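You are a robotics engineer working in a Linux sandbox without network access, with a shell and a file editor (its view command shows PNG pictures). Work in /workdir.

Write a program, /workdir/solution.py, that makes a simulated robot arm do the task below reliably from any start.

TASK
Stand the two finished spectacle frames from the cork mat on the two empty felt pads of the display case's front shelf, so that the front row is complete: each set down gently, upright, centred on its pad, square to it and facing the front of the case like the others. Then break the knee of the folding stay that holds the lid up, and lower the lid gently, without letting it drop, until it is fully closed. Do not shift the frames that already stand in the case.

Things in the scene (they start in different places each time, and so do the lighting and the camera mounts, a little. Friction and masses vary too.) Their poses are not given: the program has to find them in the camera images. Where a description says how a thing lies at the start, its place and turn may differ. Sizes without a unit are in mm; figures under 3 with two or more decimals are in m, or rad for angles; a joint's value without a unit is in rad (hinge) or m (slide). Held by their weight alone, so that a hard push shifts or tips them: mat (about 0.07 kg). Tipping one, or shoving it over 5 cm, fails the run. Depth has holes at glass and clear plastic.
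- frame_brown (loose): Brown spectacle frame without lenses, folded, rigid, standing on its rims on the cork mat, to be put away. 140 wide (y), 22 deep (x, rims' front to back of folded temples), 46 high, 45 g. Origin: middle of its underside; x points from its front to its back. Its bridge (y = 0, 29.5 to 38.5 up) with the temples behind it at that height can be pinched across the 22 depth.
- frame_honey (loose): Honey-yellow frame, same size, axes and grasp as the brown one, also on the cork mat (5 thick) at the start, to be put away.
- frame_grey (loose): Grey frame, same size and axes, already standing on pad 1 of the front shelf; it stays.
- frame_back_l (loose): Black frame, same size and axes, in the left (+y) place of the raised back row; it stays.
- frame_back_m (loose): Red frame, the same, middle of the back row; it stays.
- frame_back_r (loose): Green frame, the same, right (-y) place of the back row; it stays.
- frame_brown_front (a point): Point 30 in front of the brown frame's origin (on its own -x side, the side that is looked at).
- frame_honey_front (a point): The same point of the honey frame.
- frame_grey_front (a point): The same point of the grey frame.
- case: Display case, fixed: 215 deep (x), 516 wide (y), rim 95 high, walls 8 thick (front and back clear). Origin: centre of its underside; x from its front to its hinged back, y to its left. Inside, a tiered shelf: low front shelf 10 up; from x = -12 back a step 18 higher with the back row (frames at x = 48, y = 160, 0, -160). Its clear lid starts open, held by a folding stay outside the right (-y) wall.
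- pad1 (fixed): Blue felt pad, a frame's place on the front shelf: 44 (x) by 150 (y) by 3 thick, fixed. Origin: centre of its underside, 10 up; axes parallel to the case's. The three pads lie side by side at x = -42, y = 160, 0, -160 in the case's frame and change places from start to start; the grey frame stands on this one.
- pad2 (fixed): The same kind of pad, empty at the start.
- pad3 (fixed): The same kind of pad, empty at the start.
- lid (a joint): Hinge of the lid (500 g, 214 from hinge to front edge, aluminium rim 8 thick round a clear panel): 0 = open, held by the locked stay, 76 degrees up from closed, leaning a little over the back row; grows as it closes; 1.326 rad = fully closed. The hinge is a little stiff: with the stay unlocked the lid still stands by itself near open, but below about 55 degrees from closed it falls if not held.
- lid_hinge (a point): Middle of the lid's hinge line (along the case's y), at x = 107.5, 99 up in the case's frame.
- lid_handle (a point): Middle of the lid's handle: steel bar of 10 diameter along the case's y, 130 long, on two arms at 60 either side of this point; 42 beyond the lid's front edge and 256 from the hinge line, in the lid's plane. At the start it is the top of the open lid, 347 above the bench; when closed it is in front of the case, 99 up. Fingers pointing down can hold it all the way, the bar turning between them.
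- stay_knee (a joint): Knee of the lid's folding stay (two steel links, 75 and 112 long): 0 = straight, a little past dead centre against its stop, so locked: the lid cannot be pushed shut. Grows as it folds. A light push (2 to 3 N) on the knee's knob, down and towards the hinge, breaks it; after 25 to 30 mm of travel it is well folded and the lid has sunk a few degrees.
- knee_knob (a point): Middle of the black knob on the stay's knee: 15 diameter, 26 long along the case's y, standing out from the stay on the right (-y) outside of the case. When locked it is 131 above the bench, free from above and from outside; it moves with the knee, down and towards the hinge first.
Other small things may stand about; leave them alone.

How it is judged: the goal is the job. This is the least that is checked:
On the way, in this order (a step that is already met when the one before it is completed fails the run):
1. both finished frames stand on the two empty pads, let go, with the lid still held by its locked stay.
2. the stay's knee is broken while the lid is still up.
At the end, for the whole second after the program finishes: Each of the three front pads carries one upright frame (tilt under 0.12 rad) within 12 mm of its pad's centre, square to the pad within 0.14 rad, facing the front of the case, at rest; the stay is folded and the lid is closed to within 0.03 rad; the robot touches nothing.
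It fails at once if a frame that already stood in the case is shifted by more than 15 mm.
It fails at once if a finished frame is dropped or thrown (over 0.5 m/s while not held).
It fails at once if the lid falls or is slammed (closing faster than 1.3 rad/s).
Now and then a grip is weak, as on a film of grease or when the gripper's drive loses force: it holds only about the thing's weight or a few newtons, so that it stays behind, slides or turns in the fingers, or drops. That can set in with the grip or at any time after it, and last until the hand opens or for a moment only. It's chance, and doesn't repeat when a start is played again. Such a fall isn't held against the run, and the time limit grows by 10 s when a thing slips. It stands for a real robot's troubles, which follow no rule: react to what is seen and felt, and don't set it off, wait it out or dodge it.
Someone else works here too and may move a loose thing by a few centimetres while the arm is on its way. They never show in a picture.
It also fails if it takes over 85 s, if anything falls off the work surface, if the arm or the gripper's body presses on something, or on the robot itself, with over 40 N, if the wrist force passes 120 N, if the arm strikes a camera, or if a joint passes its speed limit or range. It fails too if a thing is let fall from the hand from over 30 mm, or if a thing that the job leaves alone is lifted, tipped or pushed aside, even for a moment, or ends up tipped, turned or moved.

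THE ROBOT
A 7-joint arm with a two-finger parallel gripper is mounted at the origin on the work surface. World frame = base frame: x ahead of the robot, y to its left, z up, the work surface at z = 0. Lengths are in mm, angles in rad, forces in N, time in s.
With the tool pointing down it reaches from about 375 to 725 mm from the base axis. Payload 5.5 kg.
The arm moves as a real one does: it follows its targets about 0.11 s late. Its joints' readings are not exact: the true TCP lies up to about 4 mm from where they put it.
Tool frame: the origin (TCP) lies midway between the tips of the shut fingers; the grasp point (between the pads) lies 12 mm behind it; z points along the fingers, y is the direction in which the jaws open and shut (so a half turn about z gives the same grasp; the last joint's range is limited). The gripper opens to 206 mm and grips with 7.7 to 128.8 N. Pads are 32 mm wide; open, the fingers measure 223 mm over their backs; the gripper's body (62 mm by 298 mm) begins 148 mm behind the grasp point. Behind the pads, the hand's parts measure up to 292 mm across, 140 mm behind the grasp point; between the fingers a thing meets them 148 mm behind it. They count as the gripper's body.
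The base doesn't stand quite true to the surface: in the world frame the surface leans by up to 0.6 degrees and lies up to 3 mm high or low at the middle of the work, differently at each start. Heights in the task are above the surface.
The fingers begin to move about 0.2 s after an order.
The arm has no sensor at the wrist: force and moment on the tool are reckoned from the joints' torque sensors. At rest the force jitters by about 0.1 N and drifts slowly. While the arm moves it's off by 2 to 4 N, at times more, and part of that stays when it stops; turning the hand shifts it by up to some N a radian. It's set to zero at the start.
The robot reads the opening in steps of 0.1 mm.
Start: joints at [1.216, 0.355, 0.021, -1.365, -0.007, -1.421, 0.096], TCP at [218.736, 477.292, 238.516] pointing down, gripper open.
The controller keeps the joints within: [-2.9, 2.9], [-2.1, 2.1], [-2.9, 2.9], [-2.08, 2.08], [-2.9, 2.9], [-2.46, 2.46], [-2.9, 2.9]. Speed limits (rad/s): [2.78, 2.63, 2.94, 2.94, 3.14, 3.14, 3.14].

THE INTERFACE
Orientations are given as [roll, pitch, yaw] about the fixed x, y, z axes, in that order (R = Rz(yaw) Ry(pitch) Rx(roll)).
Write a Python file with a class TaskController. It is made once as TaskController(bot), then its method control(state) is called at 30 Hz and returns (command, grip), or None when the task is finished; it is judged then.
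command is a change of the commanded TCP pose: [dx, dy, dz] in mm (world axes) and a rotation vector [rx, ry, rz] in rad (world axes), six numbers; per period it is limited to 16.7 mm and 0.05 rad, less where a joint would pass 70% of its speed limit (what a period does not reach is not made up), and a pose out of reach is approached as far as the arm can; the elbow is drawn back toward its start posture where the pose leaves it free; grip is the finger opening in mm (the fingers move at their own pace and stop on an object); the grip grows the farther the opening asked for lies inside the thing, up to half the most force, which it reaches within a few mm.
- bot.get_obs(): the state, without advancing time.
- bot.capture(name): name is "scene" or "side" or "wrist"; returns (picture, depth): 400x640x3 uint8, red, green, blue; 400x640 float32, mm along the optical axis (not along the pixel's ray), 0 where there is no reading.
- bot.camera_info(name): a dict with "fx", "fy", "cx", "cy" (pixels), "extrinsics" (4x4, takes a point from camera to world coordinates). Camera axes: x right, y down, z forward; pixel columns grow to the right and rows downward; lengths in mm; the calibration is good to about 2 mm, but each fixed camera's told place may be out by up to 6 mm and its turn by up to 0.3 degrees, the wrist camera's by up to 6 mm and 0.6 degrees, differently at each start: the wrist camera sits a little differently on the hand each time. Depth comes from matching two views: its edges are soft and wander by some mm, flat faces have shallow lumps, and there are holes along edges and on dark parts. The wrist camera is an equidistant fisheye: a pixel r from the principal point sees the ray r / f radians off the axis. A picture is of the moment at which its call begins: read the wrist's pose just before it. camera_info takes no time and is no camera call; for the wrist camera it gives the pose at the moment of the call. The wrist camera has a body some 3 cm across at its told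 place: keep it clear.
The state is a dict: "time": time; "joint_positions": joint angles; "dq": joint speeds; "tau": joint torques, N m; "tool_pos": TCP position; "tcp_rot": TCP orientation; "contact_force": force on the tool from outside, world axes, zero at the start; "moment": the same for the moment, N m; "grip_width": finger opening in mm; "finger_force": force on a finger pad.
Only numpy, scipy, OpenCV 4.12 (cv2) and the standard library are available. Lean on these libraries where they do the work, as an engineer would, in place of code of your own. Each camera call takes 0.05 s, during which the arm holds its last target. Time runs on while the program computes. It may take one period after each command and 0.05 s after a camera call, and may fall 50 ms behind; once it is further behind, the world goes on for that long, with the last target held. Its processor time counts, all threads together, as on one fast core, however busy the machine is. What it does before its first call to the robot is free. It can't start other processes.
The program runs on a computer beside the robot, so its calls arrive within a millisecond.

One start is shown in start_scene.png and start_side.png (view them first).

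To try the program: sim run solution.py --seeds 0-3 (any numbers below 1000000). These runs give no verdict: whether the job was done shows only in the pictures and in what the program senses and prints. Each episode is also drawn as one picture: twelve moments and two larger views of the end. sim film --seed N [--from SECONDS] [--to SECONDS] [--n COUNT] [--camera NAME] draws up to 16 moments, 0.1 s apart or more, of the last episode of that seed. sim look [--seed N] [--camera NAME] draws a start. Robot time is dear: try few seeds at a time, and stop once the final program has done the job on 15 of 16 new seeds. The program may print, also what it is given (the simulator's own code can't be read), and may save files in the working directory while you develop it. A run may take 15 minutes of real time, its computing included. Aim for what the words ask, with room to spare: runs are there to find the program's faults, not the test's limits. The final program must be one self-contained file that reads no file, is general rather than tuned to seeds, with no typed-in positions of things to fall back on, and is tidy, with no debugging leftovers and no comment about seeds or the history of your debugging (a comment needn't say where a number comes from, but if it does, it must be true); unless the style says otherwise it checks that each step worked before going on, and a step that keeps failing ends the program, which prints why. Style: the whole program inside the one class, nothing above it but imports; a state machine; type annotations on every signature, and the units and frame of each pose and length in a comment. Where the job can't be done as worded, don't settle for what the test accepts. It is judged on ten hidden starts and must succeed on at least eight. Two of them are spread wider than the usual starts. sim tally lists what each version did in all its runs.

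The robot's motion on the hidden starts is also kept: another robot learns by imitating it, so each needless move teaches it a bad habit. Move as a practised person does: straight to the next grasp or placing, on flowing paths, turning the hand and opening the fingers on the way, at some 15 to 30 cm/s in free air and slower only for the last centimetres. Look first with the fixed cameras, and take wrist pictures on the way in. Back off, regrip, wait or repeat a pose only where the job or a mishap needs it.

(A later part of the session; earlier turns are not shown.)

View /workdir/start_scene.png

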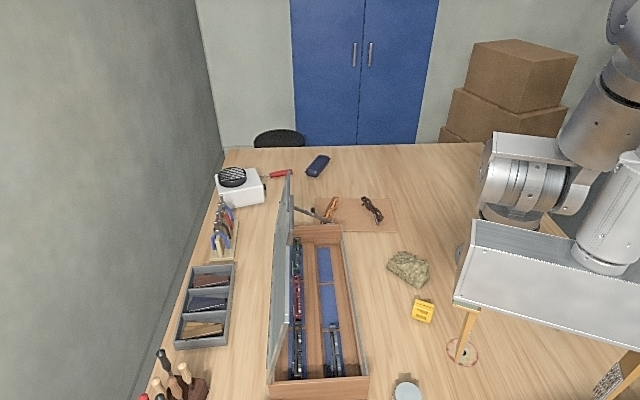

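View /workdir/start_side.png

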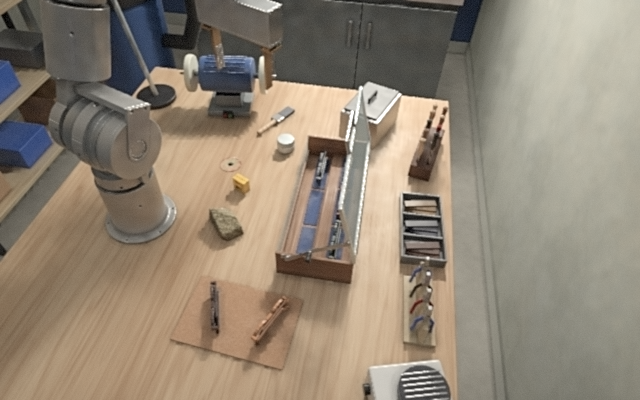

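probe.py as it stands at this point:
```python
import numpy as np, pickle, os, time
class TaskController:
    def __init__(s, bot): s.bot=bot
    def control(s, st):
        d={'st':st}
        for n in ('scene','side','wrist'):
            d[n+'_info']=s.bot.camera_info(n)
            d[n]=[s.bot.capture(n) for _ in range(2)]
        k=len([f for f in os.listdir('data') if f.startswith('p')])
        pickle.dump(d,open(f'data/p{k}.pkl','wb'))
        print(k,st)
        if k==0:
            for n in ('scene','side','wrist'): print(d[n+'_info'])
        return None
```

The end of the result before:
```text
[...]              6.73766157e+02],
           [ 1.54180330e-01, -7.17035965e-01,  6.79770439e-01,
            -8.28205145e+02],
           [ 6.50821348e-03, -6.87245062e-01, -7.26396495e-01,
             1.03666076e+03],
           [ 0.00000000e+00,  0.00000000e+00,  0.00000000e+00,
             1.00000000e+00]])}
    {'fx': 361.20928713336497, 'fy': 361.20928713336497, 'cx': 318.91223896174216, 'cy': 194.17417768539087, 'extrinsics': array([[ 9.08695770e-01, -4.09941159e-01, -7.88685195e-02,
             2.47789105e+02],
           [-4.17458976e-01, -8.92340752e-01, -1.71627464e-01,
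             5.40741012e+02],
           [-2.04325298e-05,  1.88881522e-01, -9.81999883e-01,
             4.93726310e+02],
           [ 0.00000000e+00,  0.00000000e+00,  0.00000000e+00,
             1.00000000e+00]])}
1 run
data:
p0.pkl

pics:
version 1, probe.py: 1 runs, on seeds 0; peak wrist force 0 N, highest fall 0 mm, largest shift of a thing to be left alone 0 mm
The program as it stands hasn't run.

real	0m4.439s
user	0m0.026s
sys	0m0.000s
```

```bash
cd /workdir; sim run probe.py --seeds 1-7 | grep -E "seed|run"; cat > view.py <<'E'
import pickle,cv2,numpy as np
rows=[]
for k in range(8):
    d=pickle.load(open(f'data/p{k}.pkl','rb'))
    rows.append(np.hstack([d[n][0][0][...,::-1] for n in ('scene','side','wrist')]))
cv2.imwrite('a.png',np.vstack(rows[:4]));cv2.imwrite('b.png',np.vstack(rows[4:]))
E
python3 view.py; ls pics
```

View /workdir/a.png

View /workdir/b.png

```text
seed 1: ran (1.6 s)
seed 2: ran (1.6 s)
seed 3: ran (1.6 s)
seed 4: ran (1.6 s)
seed 5: ran (1.6 s)
seed 6: ran (1.6 s)
seed 7: ran (1.6 s)
7 run
```

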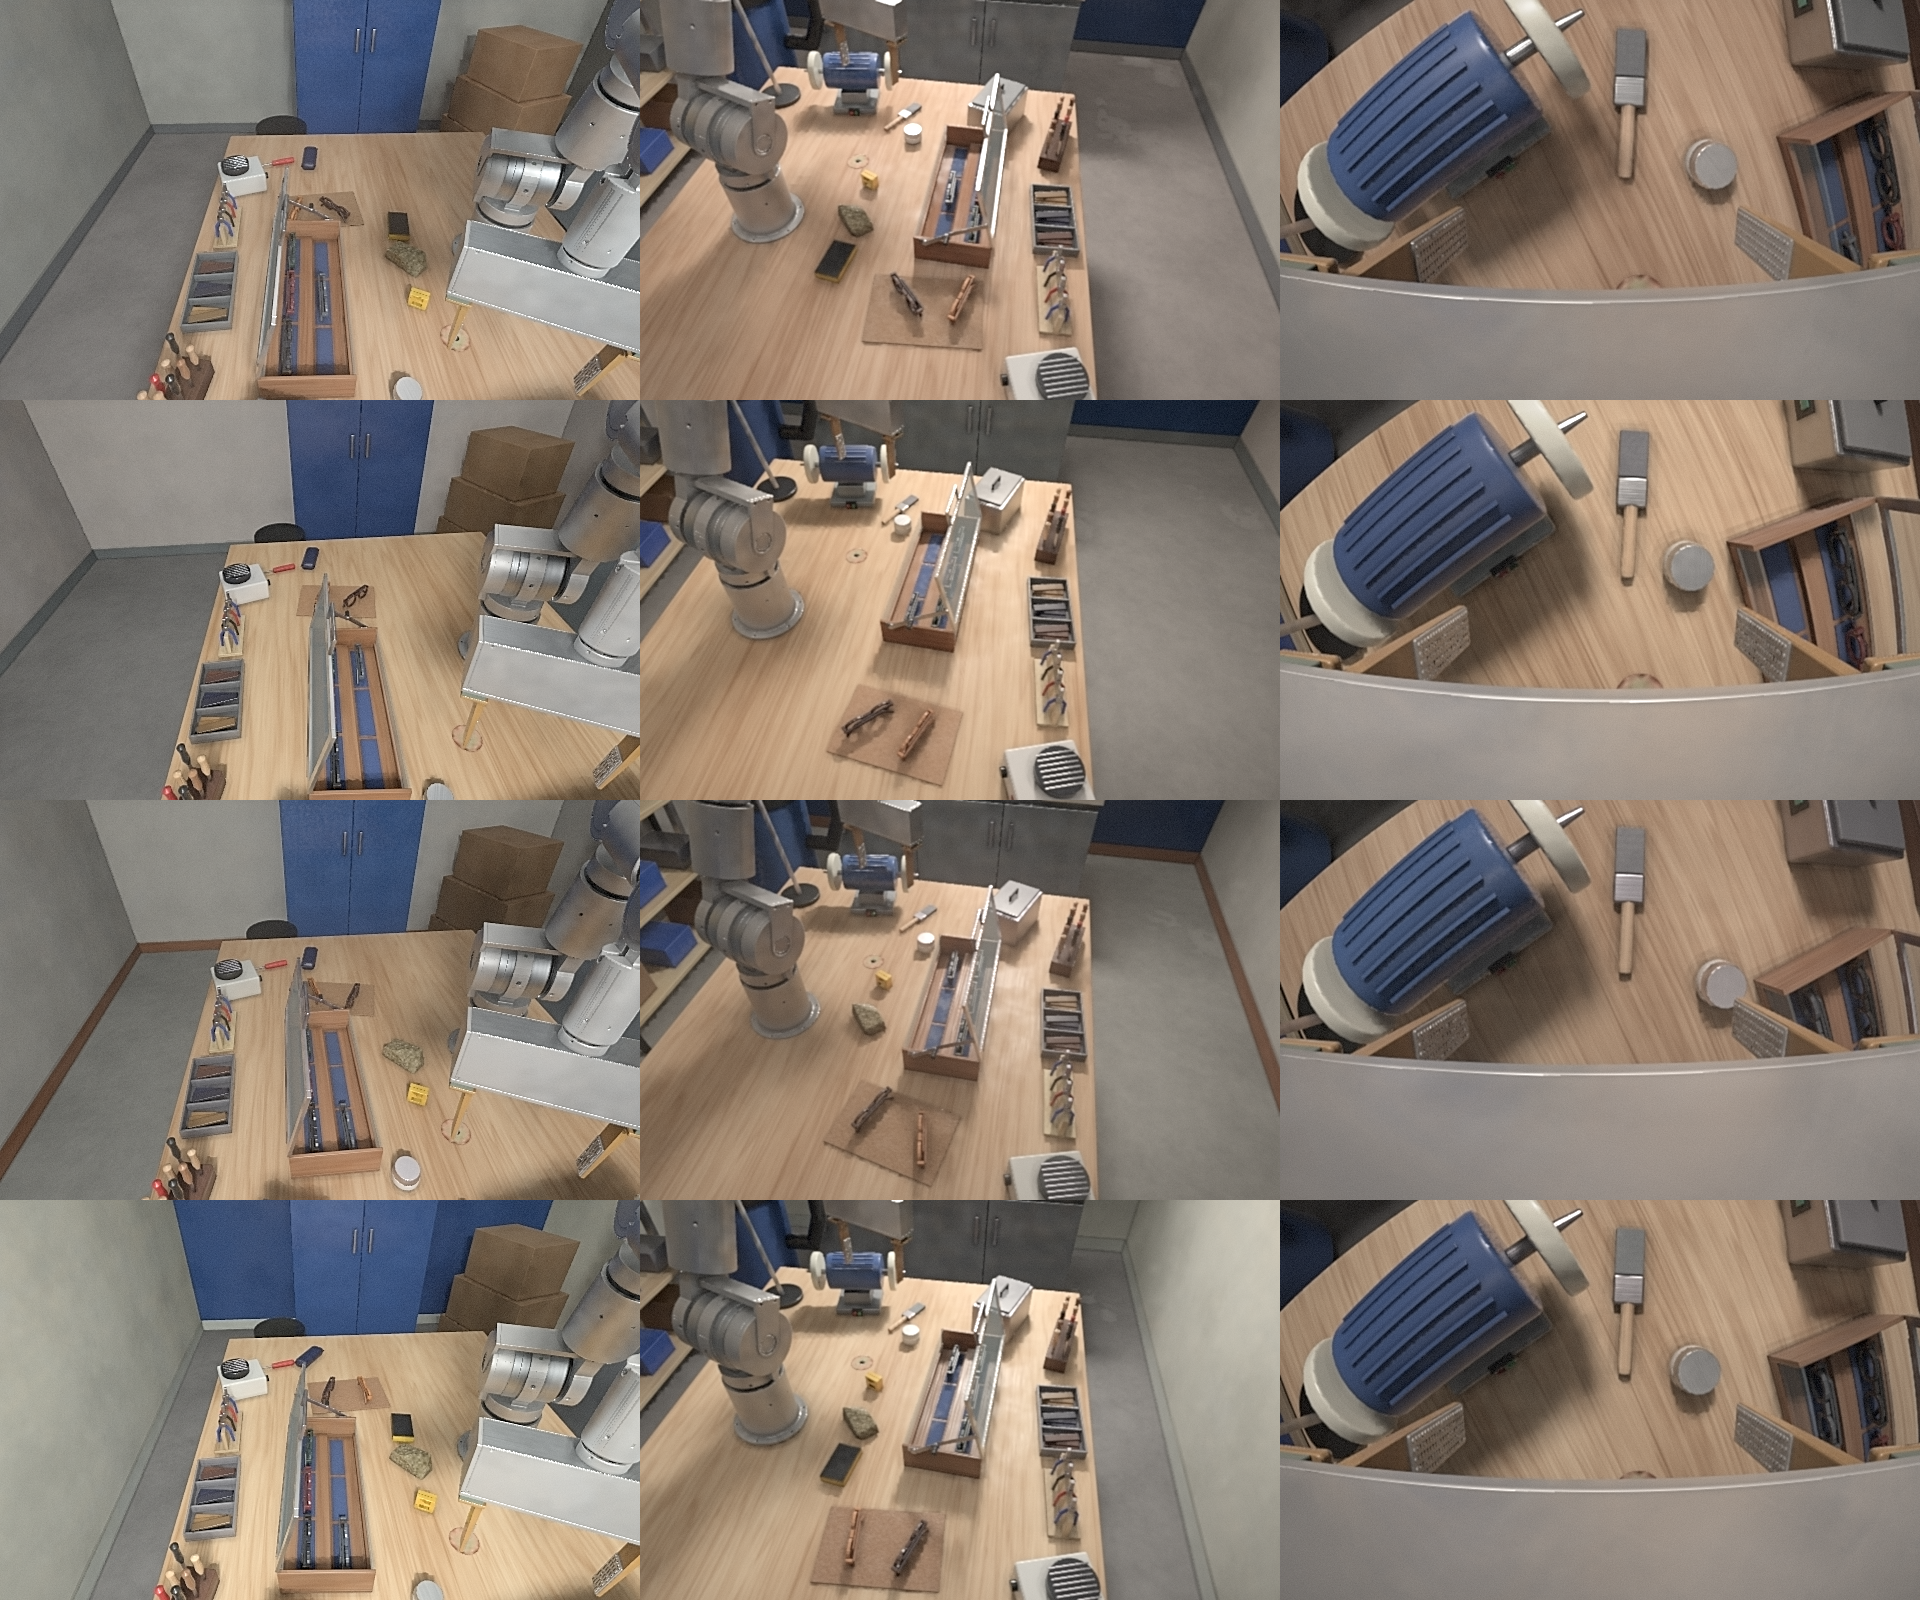

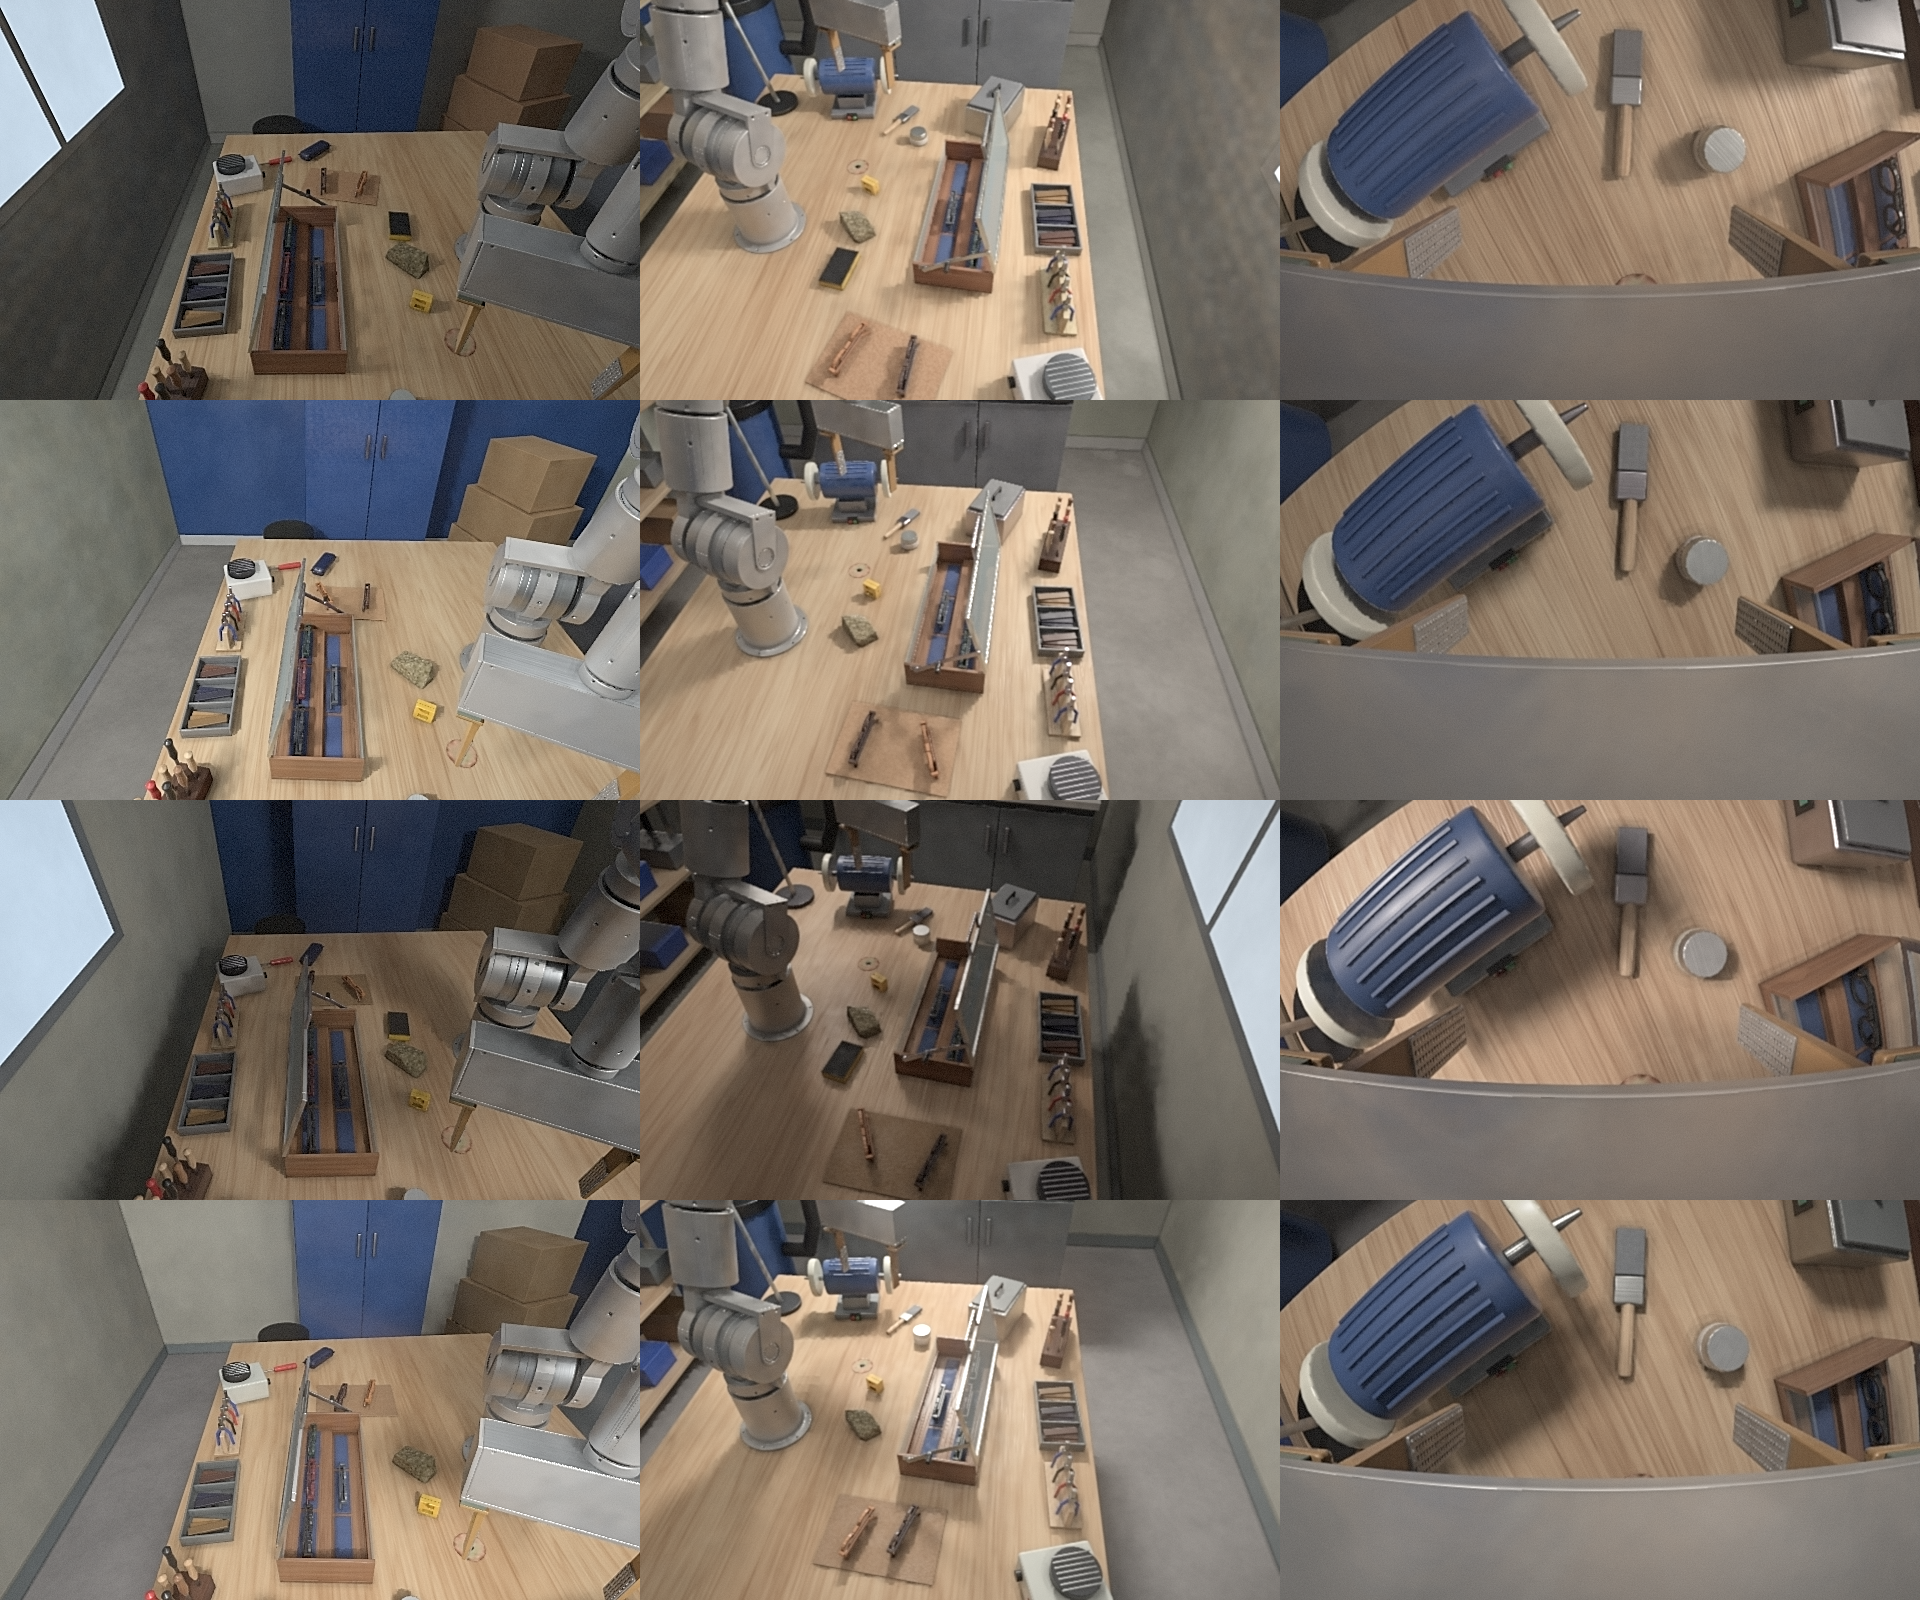

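```bash
cd /workdir; cat > u.py <<'E'
import pickle,cv2,numpy as np
def cloud(dep,info,fish=False):
    v,u=np.mgrid[:400,:640].astype(float)
    x=(u-info['cx'])/info['fx'];y=(v-info['cy'])/info['fy']
    if fish:
        r=np.hypot(x,y)+1e-9; s=np.tan(np.minimum(r,1.5))/r; x=x*s;y=y*s
    P=np.dstack([x*dep,y*dep,dep]);E=info['extrinsics']
    return P@E[:3,:3].T+E[:3,3]
def top(P,ok,col,x0,x1,y0,y1,s=1.5,zr=(-10,120),r=1):
    p=P[ok];c=col[ok];o=np.argsort(p[:,2]);p=p[o];c=c[o]
    H=int((x1-x0)*s);W=int((y1-y0)*s)
    a=np.zeros((H,W,3),np.uint8);b=a.copy()
    i=((x1-p[:,0])*s).astype(int);j=((y1-p[:,1])*s).astype(int)
    m=(i>=r)&(i<H-r)&(j>=r)&(j<W-r)
    cm=cv2.applyColorMap(np.clip((p[m,2]-zr[0])/(zr[1]-zr[0])*255,0,255).astype(np.uint8)[:,None],cv2.COLORMAP_TURBO)[:,0]
    for di in range(-r,r+1):
      for dj in range(-r,r+1):
        a[i[m]+di,j[m]+dj]=c[m][:,::-1];b[i[m]+di,j[m]+dj]=cm
    return a,b
E
cat > v2.py <<'E'
from u import *
d=pickle.load(open('data/p0.pkl','rb'))
rows=[];r2=[]
for n in ('scene','side'):
    im,dep=d[n][0];P=cloud(dep,d[n+'_info'])
    rows.append(np.hstack(top(P,dep>0,im,300,800,-600,400,s=1)))
    z=cv2.applyColorMap(np.clip((P[...,2]+10)/130*255,0,255).astype(np.uint8),cv2.COLORMAP_TURBO);z[dep==0]=0
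    sl=(slice(150,400),slice(200,420)) if n=='scene' else (slice(110,360),slice(200,420))
    r2.append(cv2.resize(np.hstack([im[sl][...,::-1],z[sl]]),None,fx=4,fy=4,interpolation=cv2.INTER_NEAREST))
    print(np.nanstd(np.where((dep>0)&(d[n][1][1]>0)&(dep<1500),dep-d[n][1][1],np.nan)[250:,250:400]))
cv2.imwrite('a.png',np.vstack(rows));cv2.imwrite('b.png',np.vstack(r2))
E
python3 v2.py
```

View /workdir/a.png

View /workdir/b.png

```text
3.5914447
3.4212391
```

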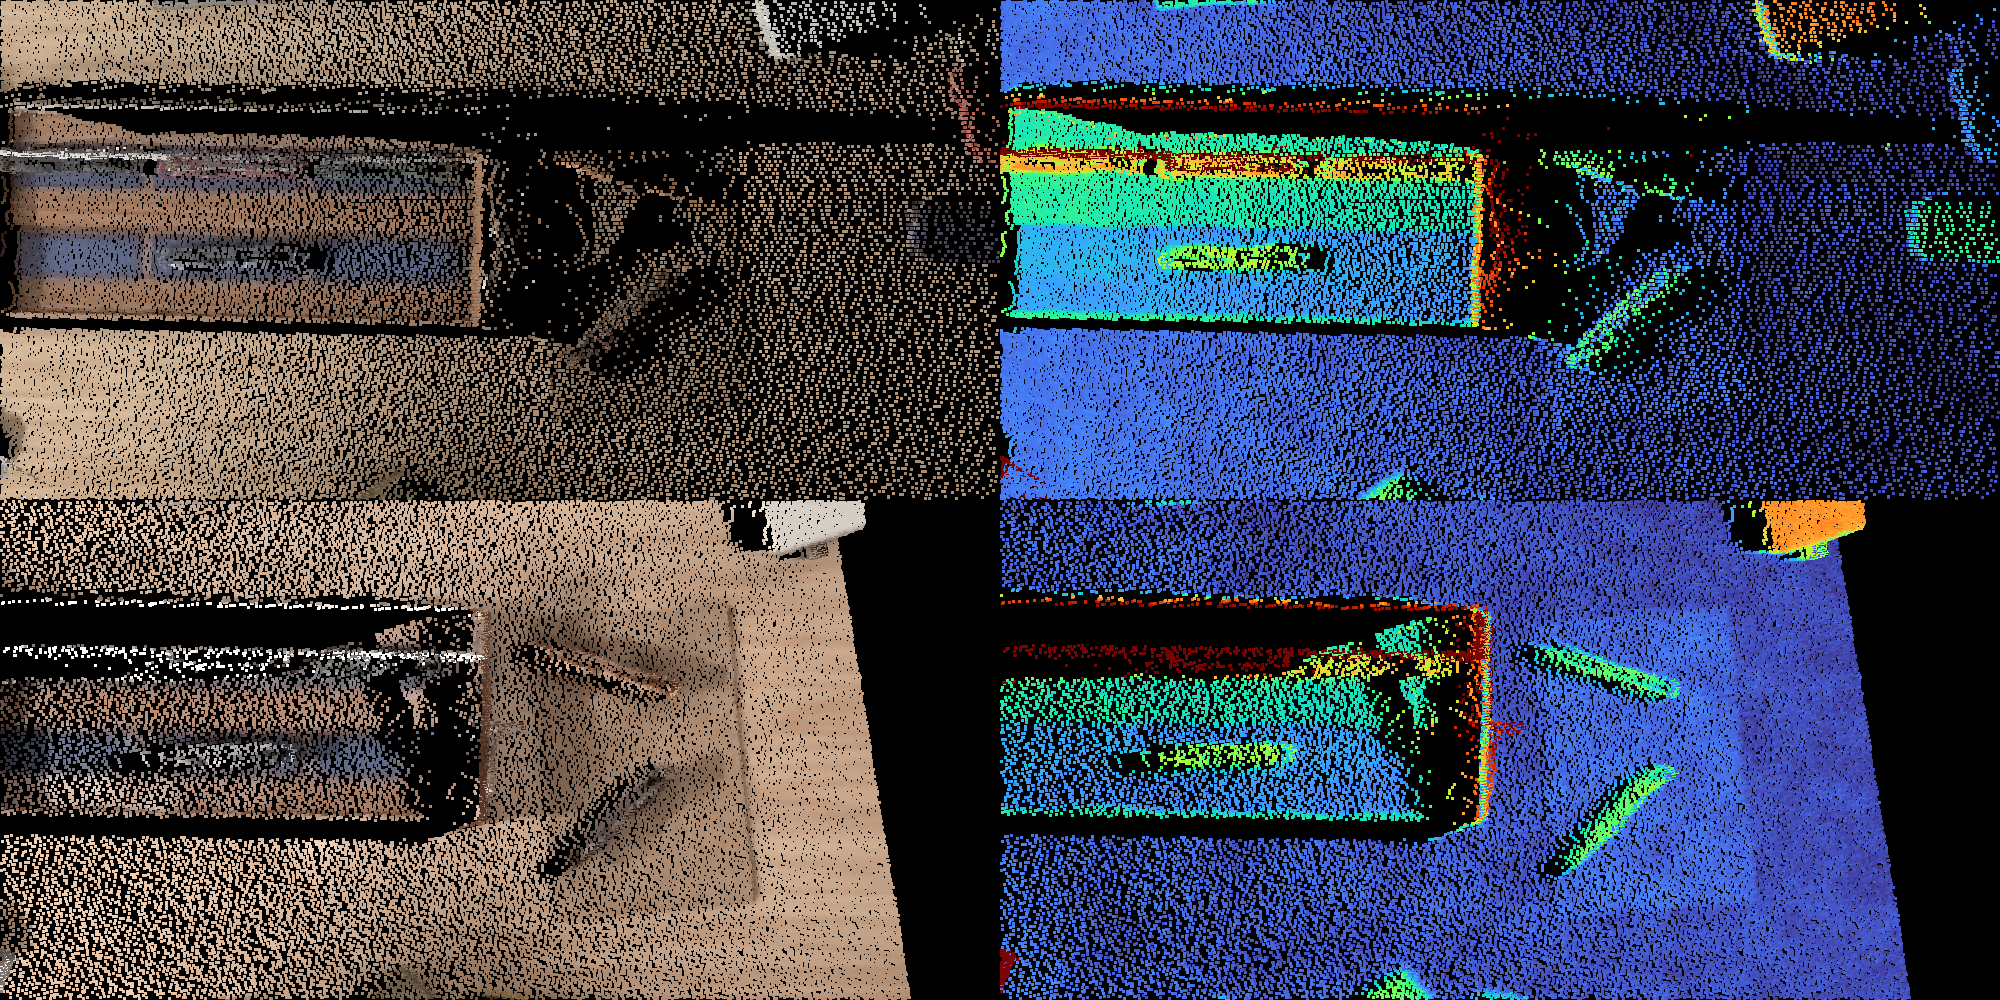

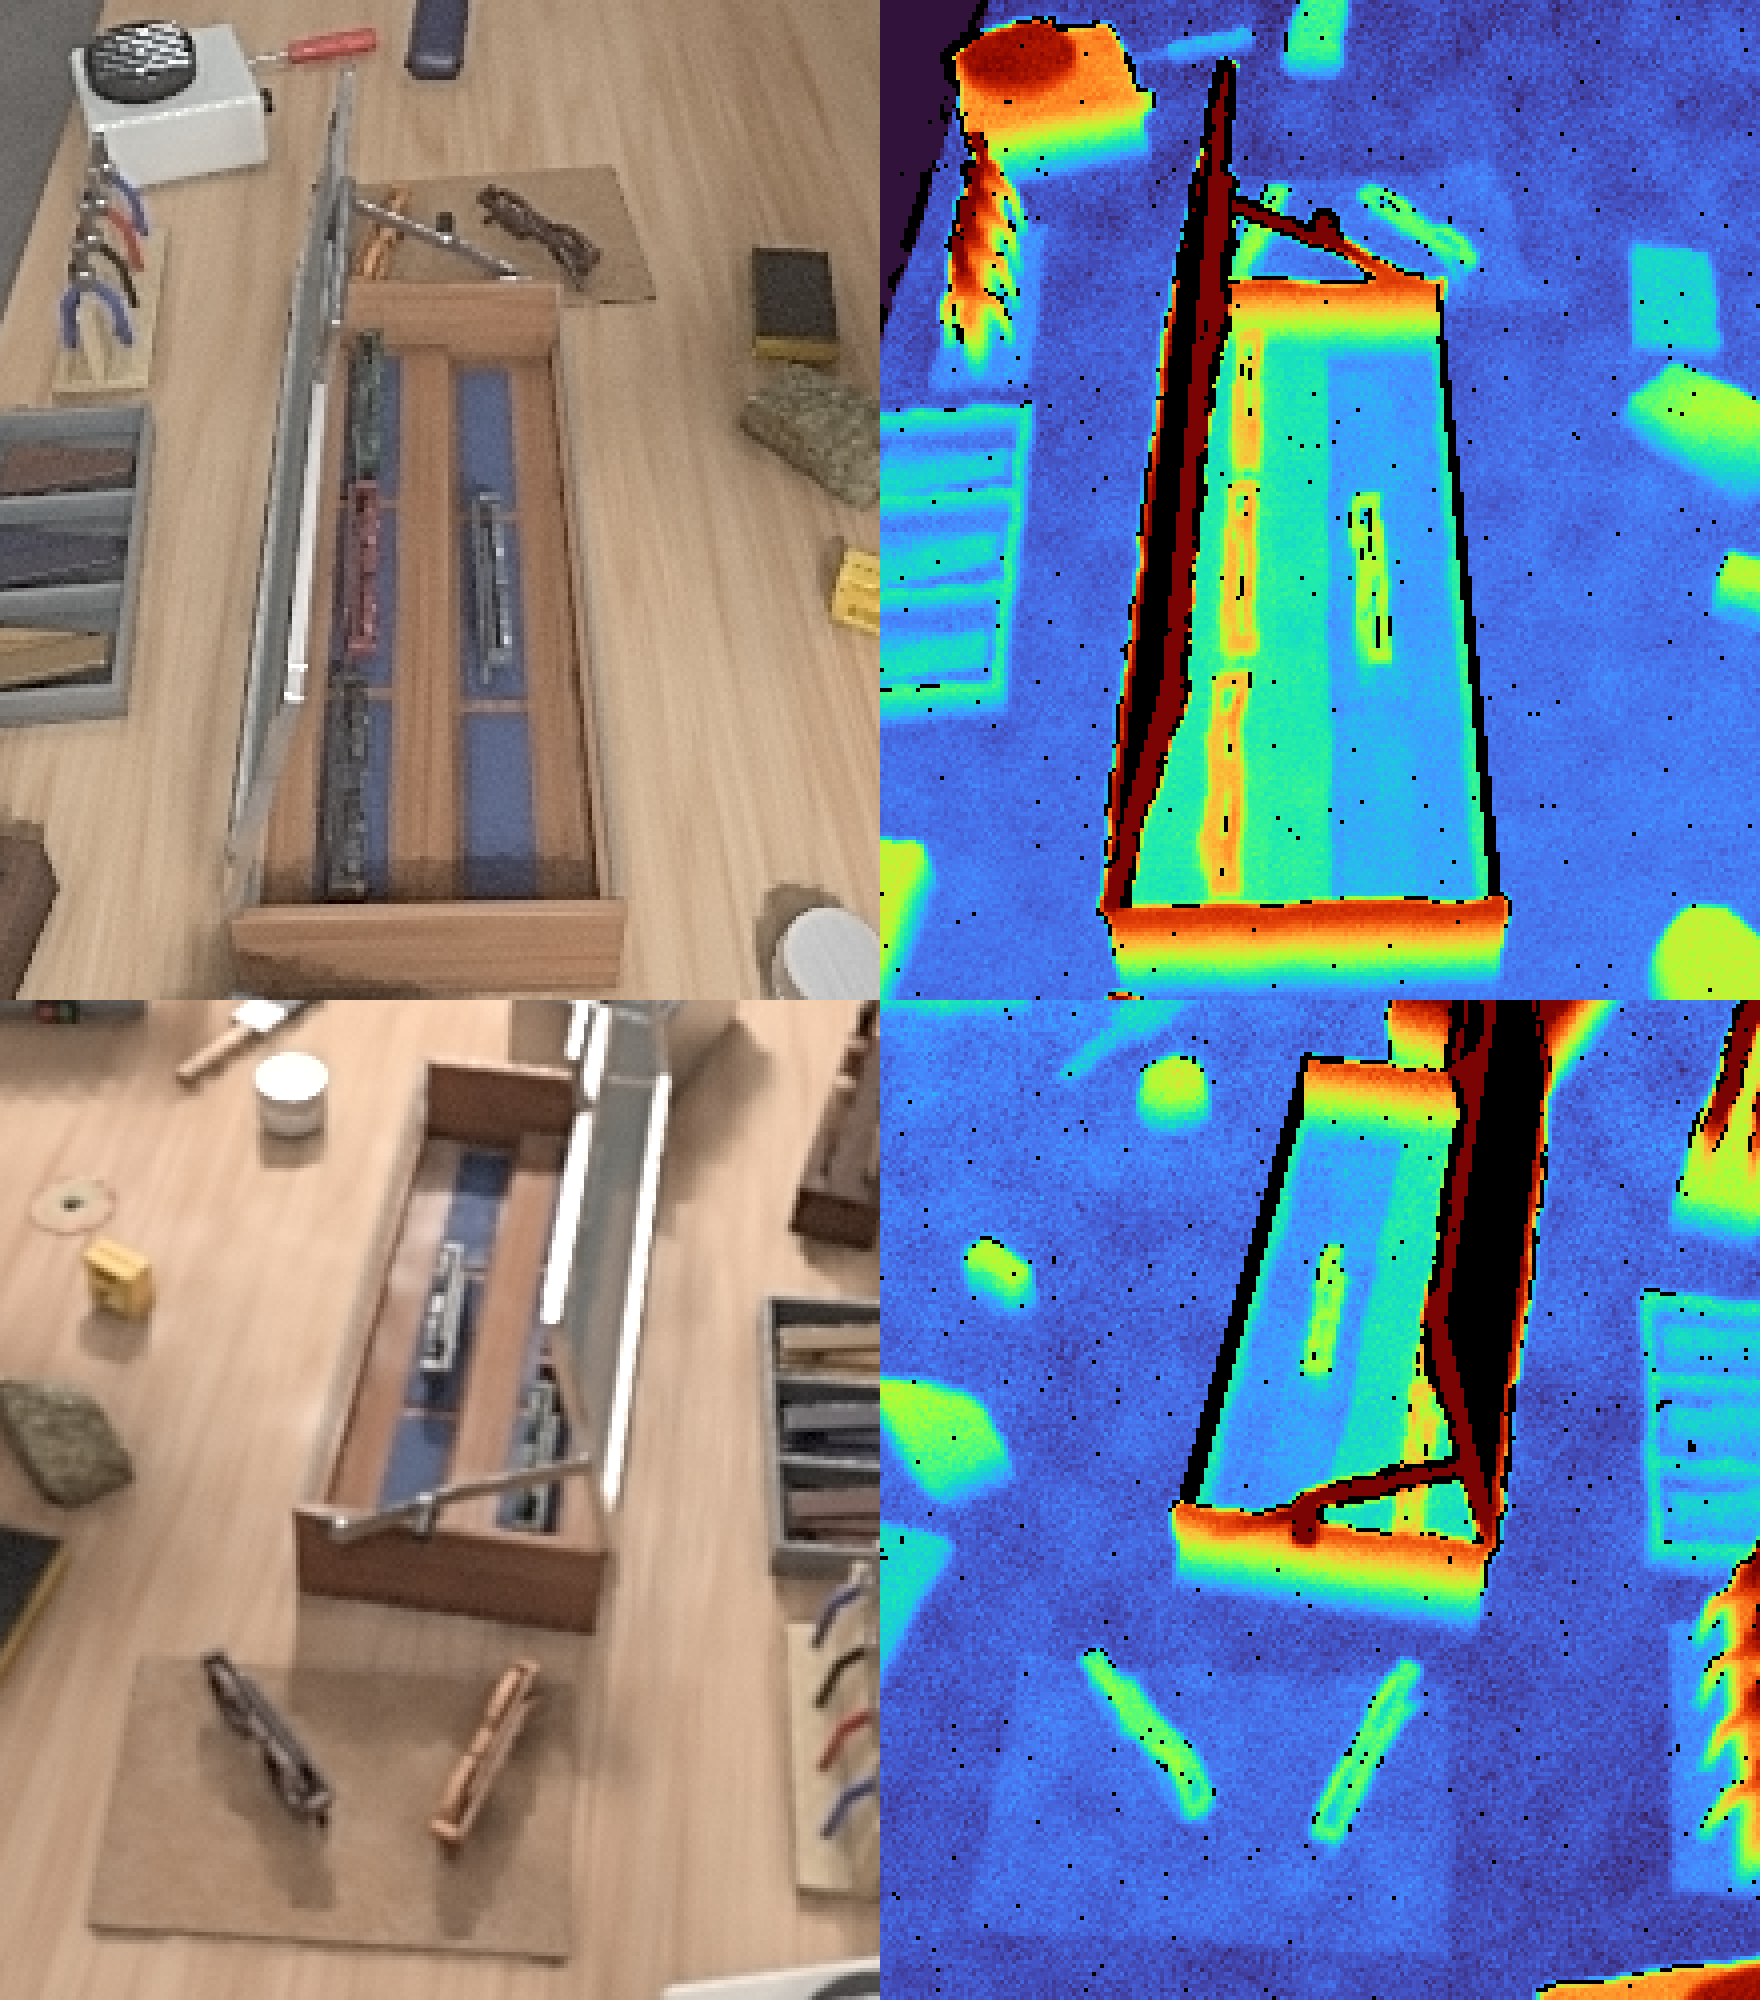

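```bash
cd /workdir; cat > v3.py <<'E'
from u import *
from scipy.spatial.transform import Rotation as R
ims=[]
A=np.zeros((900,1800,3),np.uint8)
for k in range(8):
    d=pickle.load(open(f'data/p{k}.pkl','rb'));st=d['st']
    Rt=R.from_euler('xyz',st['tcp_rot']).as_matrix()
    E=d['wrist_info']['extrinsics'];print(Rt.T@(E[:3,3]-st['tool_pos']),R.from_matrix(Rt.T@E[:3,:3]).as_euler('xyz'),[round(d['wrist_info'][x],1) for x in('fx','cx','cy')],st['grip_width'],st['tool_pos'])
    for n,c in (('scene',(0,255,0)),('side',(255,100,0)),('wrist',(0,0,255))):
        if k>0: continue
        im,dep=d[n][0];P=cloud(dep,d[n+'_info'],n=='wrist')[dep>0]
        Q=(P-st['tool_pos'])@Rt
        Q=Q[(abs(Q[:,0])<130)&(abs(Q[:,1])<200)&(Q[:,2]<15)&(Q[:,2]>-420)]
        A[(860+Q[:,2]*2).astype(int),(450+Q[:,1]*2).astype(int)]=c
        A[(860+Q[:,2]*2).astype(int),(1300+Q[:,0]*2).astype(int)]=c
for z in range(0,420,50): A[860-2*z,::4]=120
for y in range(-200,201,50): A[::4,450+2*y]=120;A[::4,1300+2*y]=120
cv2.imwrite('a.png',A)
d=pickle.load(open(f'data/p0.pkl','rb'))
im,dep=d['wrist'][0]
z=cv2.applyColorMap(np.clip((dep-100)/200*255,0,255).astype(np.uint8),cv2.COLORMAP_TURBO);z[dep==0]=0
a=cv2.resize(np.vstack([im[180:320,:,::-1],z[180:320]]),None,fx=3,fy=3,interpolation=cv2.INTER_CUBIC)
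b=np.hstack([cv2.resize(d['scene'][0][0][240:400,420:640,::-1],(960,700),interpolation=cv2.INTER_CUBIC),cv2.resize(d['side'][0][0][0:110,140:291,::-1],(960,700),interpolation=cv2.INTER_CUBIC)])
cv2.imwrite('b.png',np.vstack([a,b]))
E
python3 v3.py
```

View /workdir/a.png

View /workdir/b.png

```text
[ 6.99491004e+01 -1.04670153e-02 -2.55692054e+02] [-1.89066048e-01  3.57362340e-05  1.57167230e+00] [361.2, 318.9, 194.2] 205.547 [218.53824407 476.93231478 238.10131035]
[ 6.99449363e+01 -1.83085527e-02 -2.55687623e+02] [-1.89083314e-01  3.02523584e-05  1.57169295e+00] [361.2, 318.9, 194.2] 205.547 [218.53992339 476.94276542 238.09804641]
[ 6.99447467e+01 -1.40747706e-02 -2.55689539e+02] [-1.89077866e-01  3.82489432e-05  1.57169588e+00] [361.2, 318.9, 194.2] 205.547 [218.53656076 476.9421731  238.10219846]
[ 6.99493693e+01 -1.19936098e-02 -2.55692885e+02] [-1.89073622e-01  4.34581681e-05  1.57167592e+00] [361.2, 318.9, 194.2] 205.547 [218.54385289 476.93727981 238.10037831]
[ 6.99479217e+01 -1.69033252e-02 -2.55693864e+02] [-1.89071493e-01  3.51211612e-05  1.57168337e+00] [361.2, 318.9, 194.2] 205.547 [218.53543678 476.93544227 238.09640308]
[ 6.99534818e+01 -1.66591720e-02 -2.55691758e+02] [-1.89060735e-01  3.67248332e-05  1.57169691e+00] [361.2, 318.9, 194.2] 205.547 [218.53392755 476.92999383 238.09723981]
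[ 6.99481824e+01 -2.19699908e-02 -2.55687435e+02] [-1.89087237e-01  2.69179706e-05  1.57167605e+00] [361.2, 318.9, 194.2] 205.547 [218.5448646  476.93670633 238.10207334]
[ 6.99551383e+01 -2.62388709e-02 -2.55695871e+02] [-1.89052458e-01  3.44085969e-05  1.57167614e+00] [361.2, 318.9, 194.2] 205.547 [218.54265552 476.92798123 238.09458443]
```

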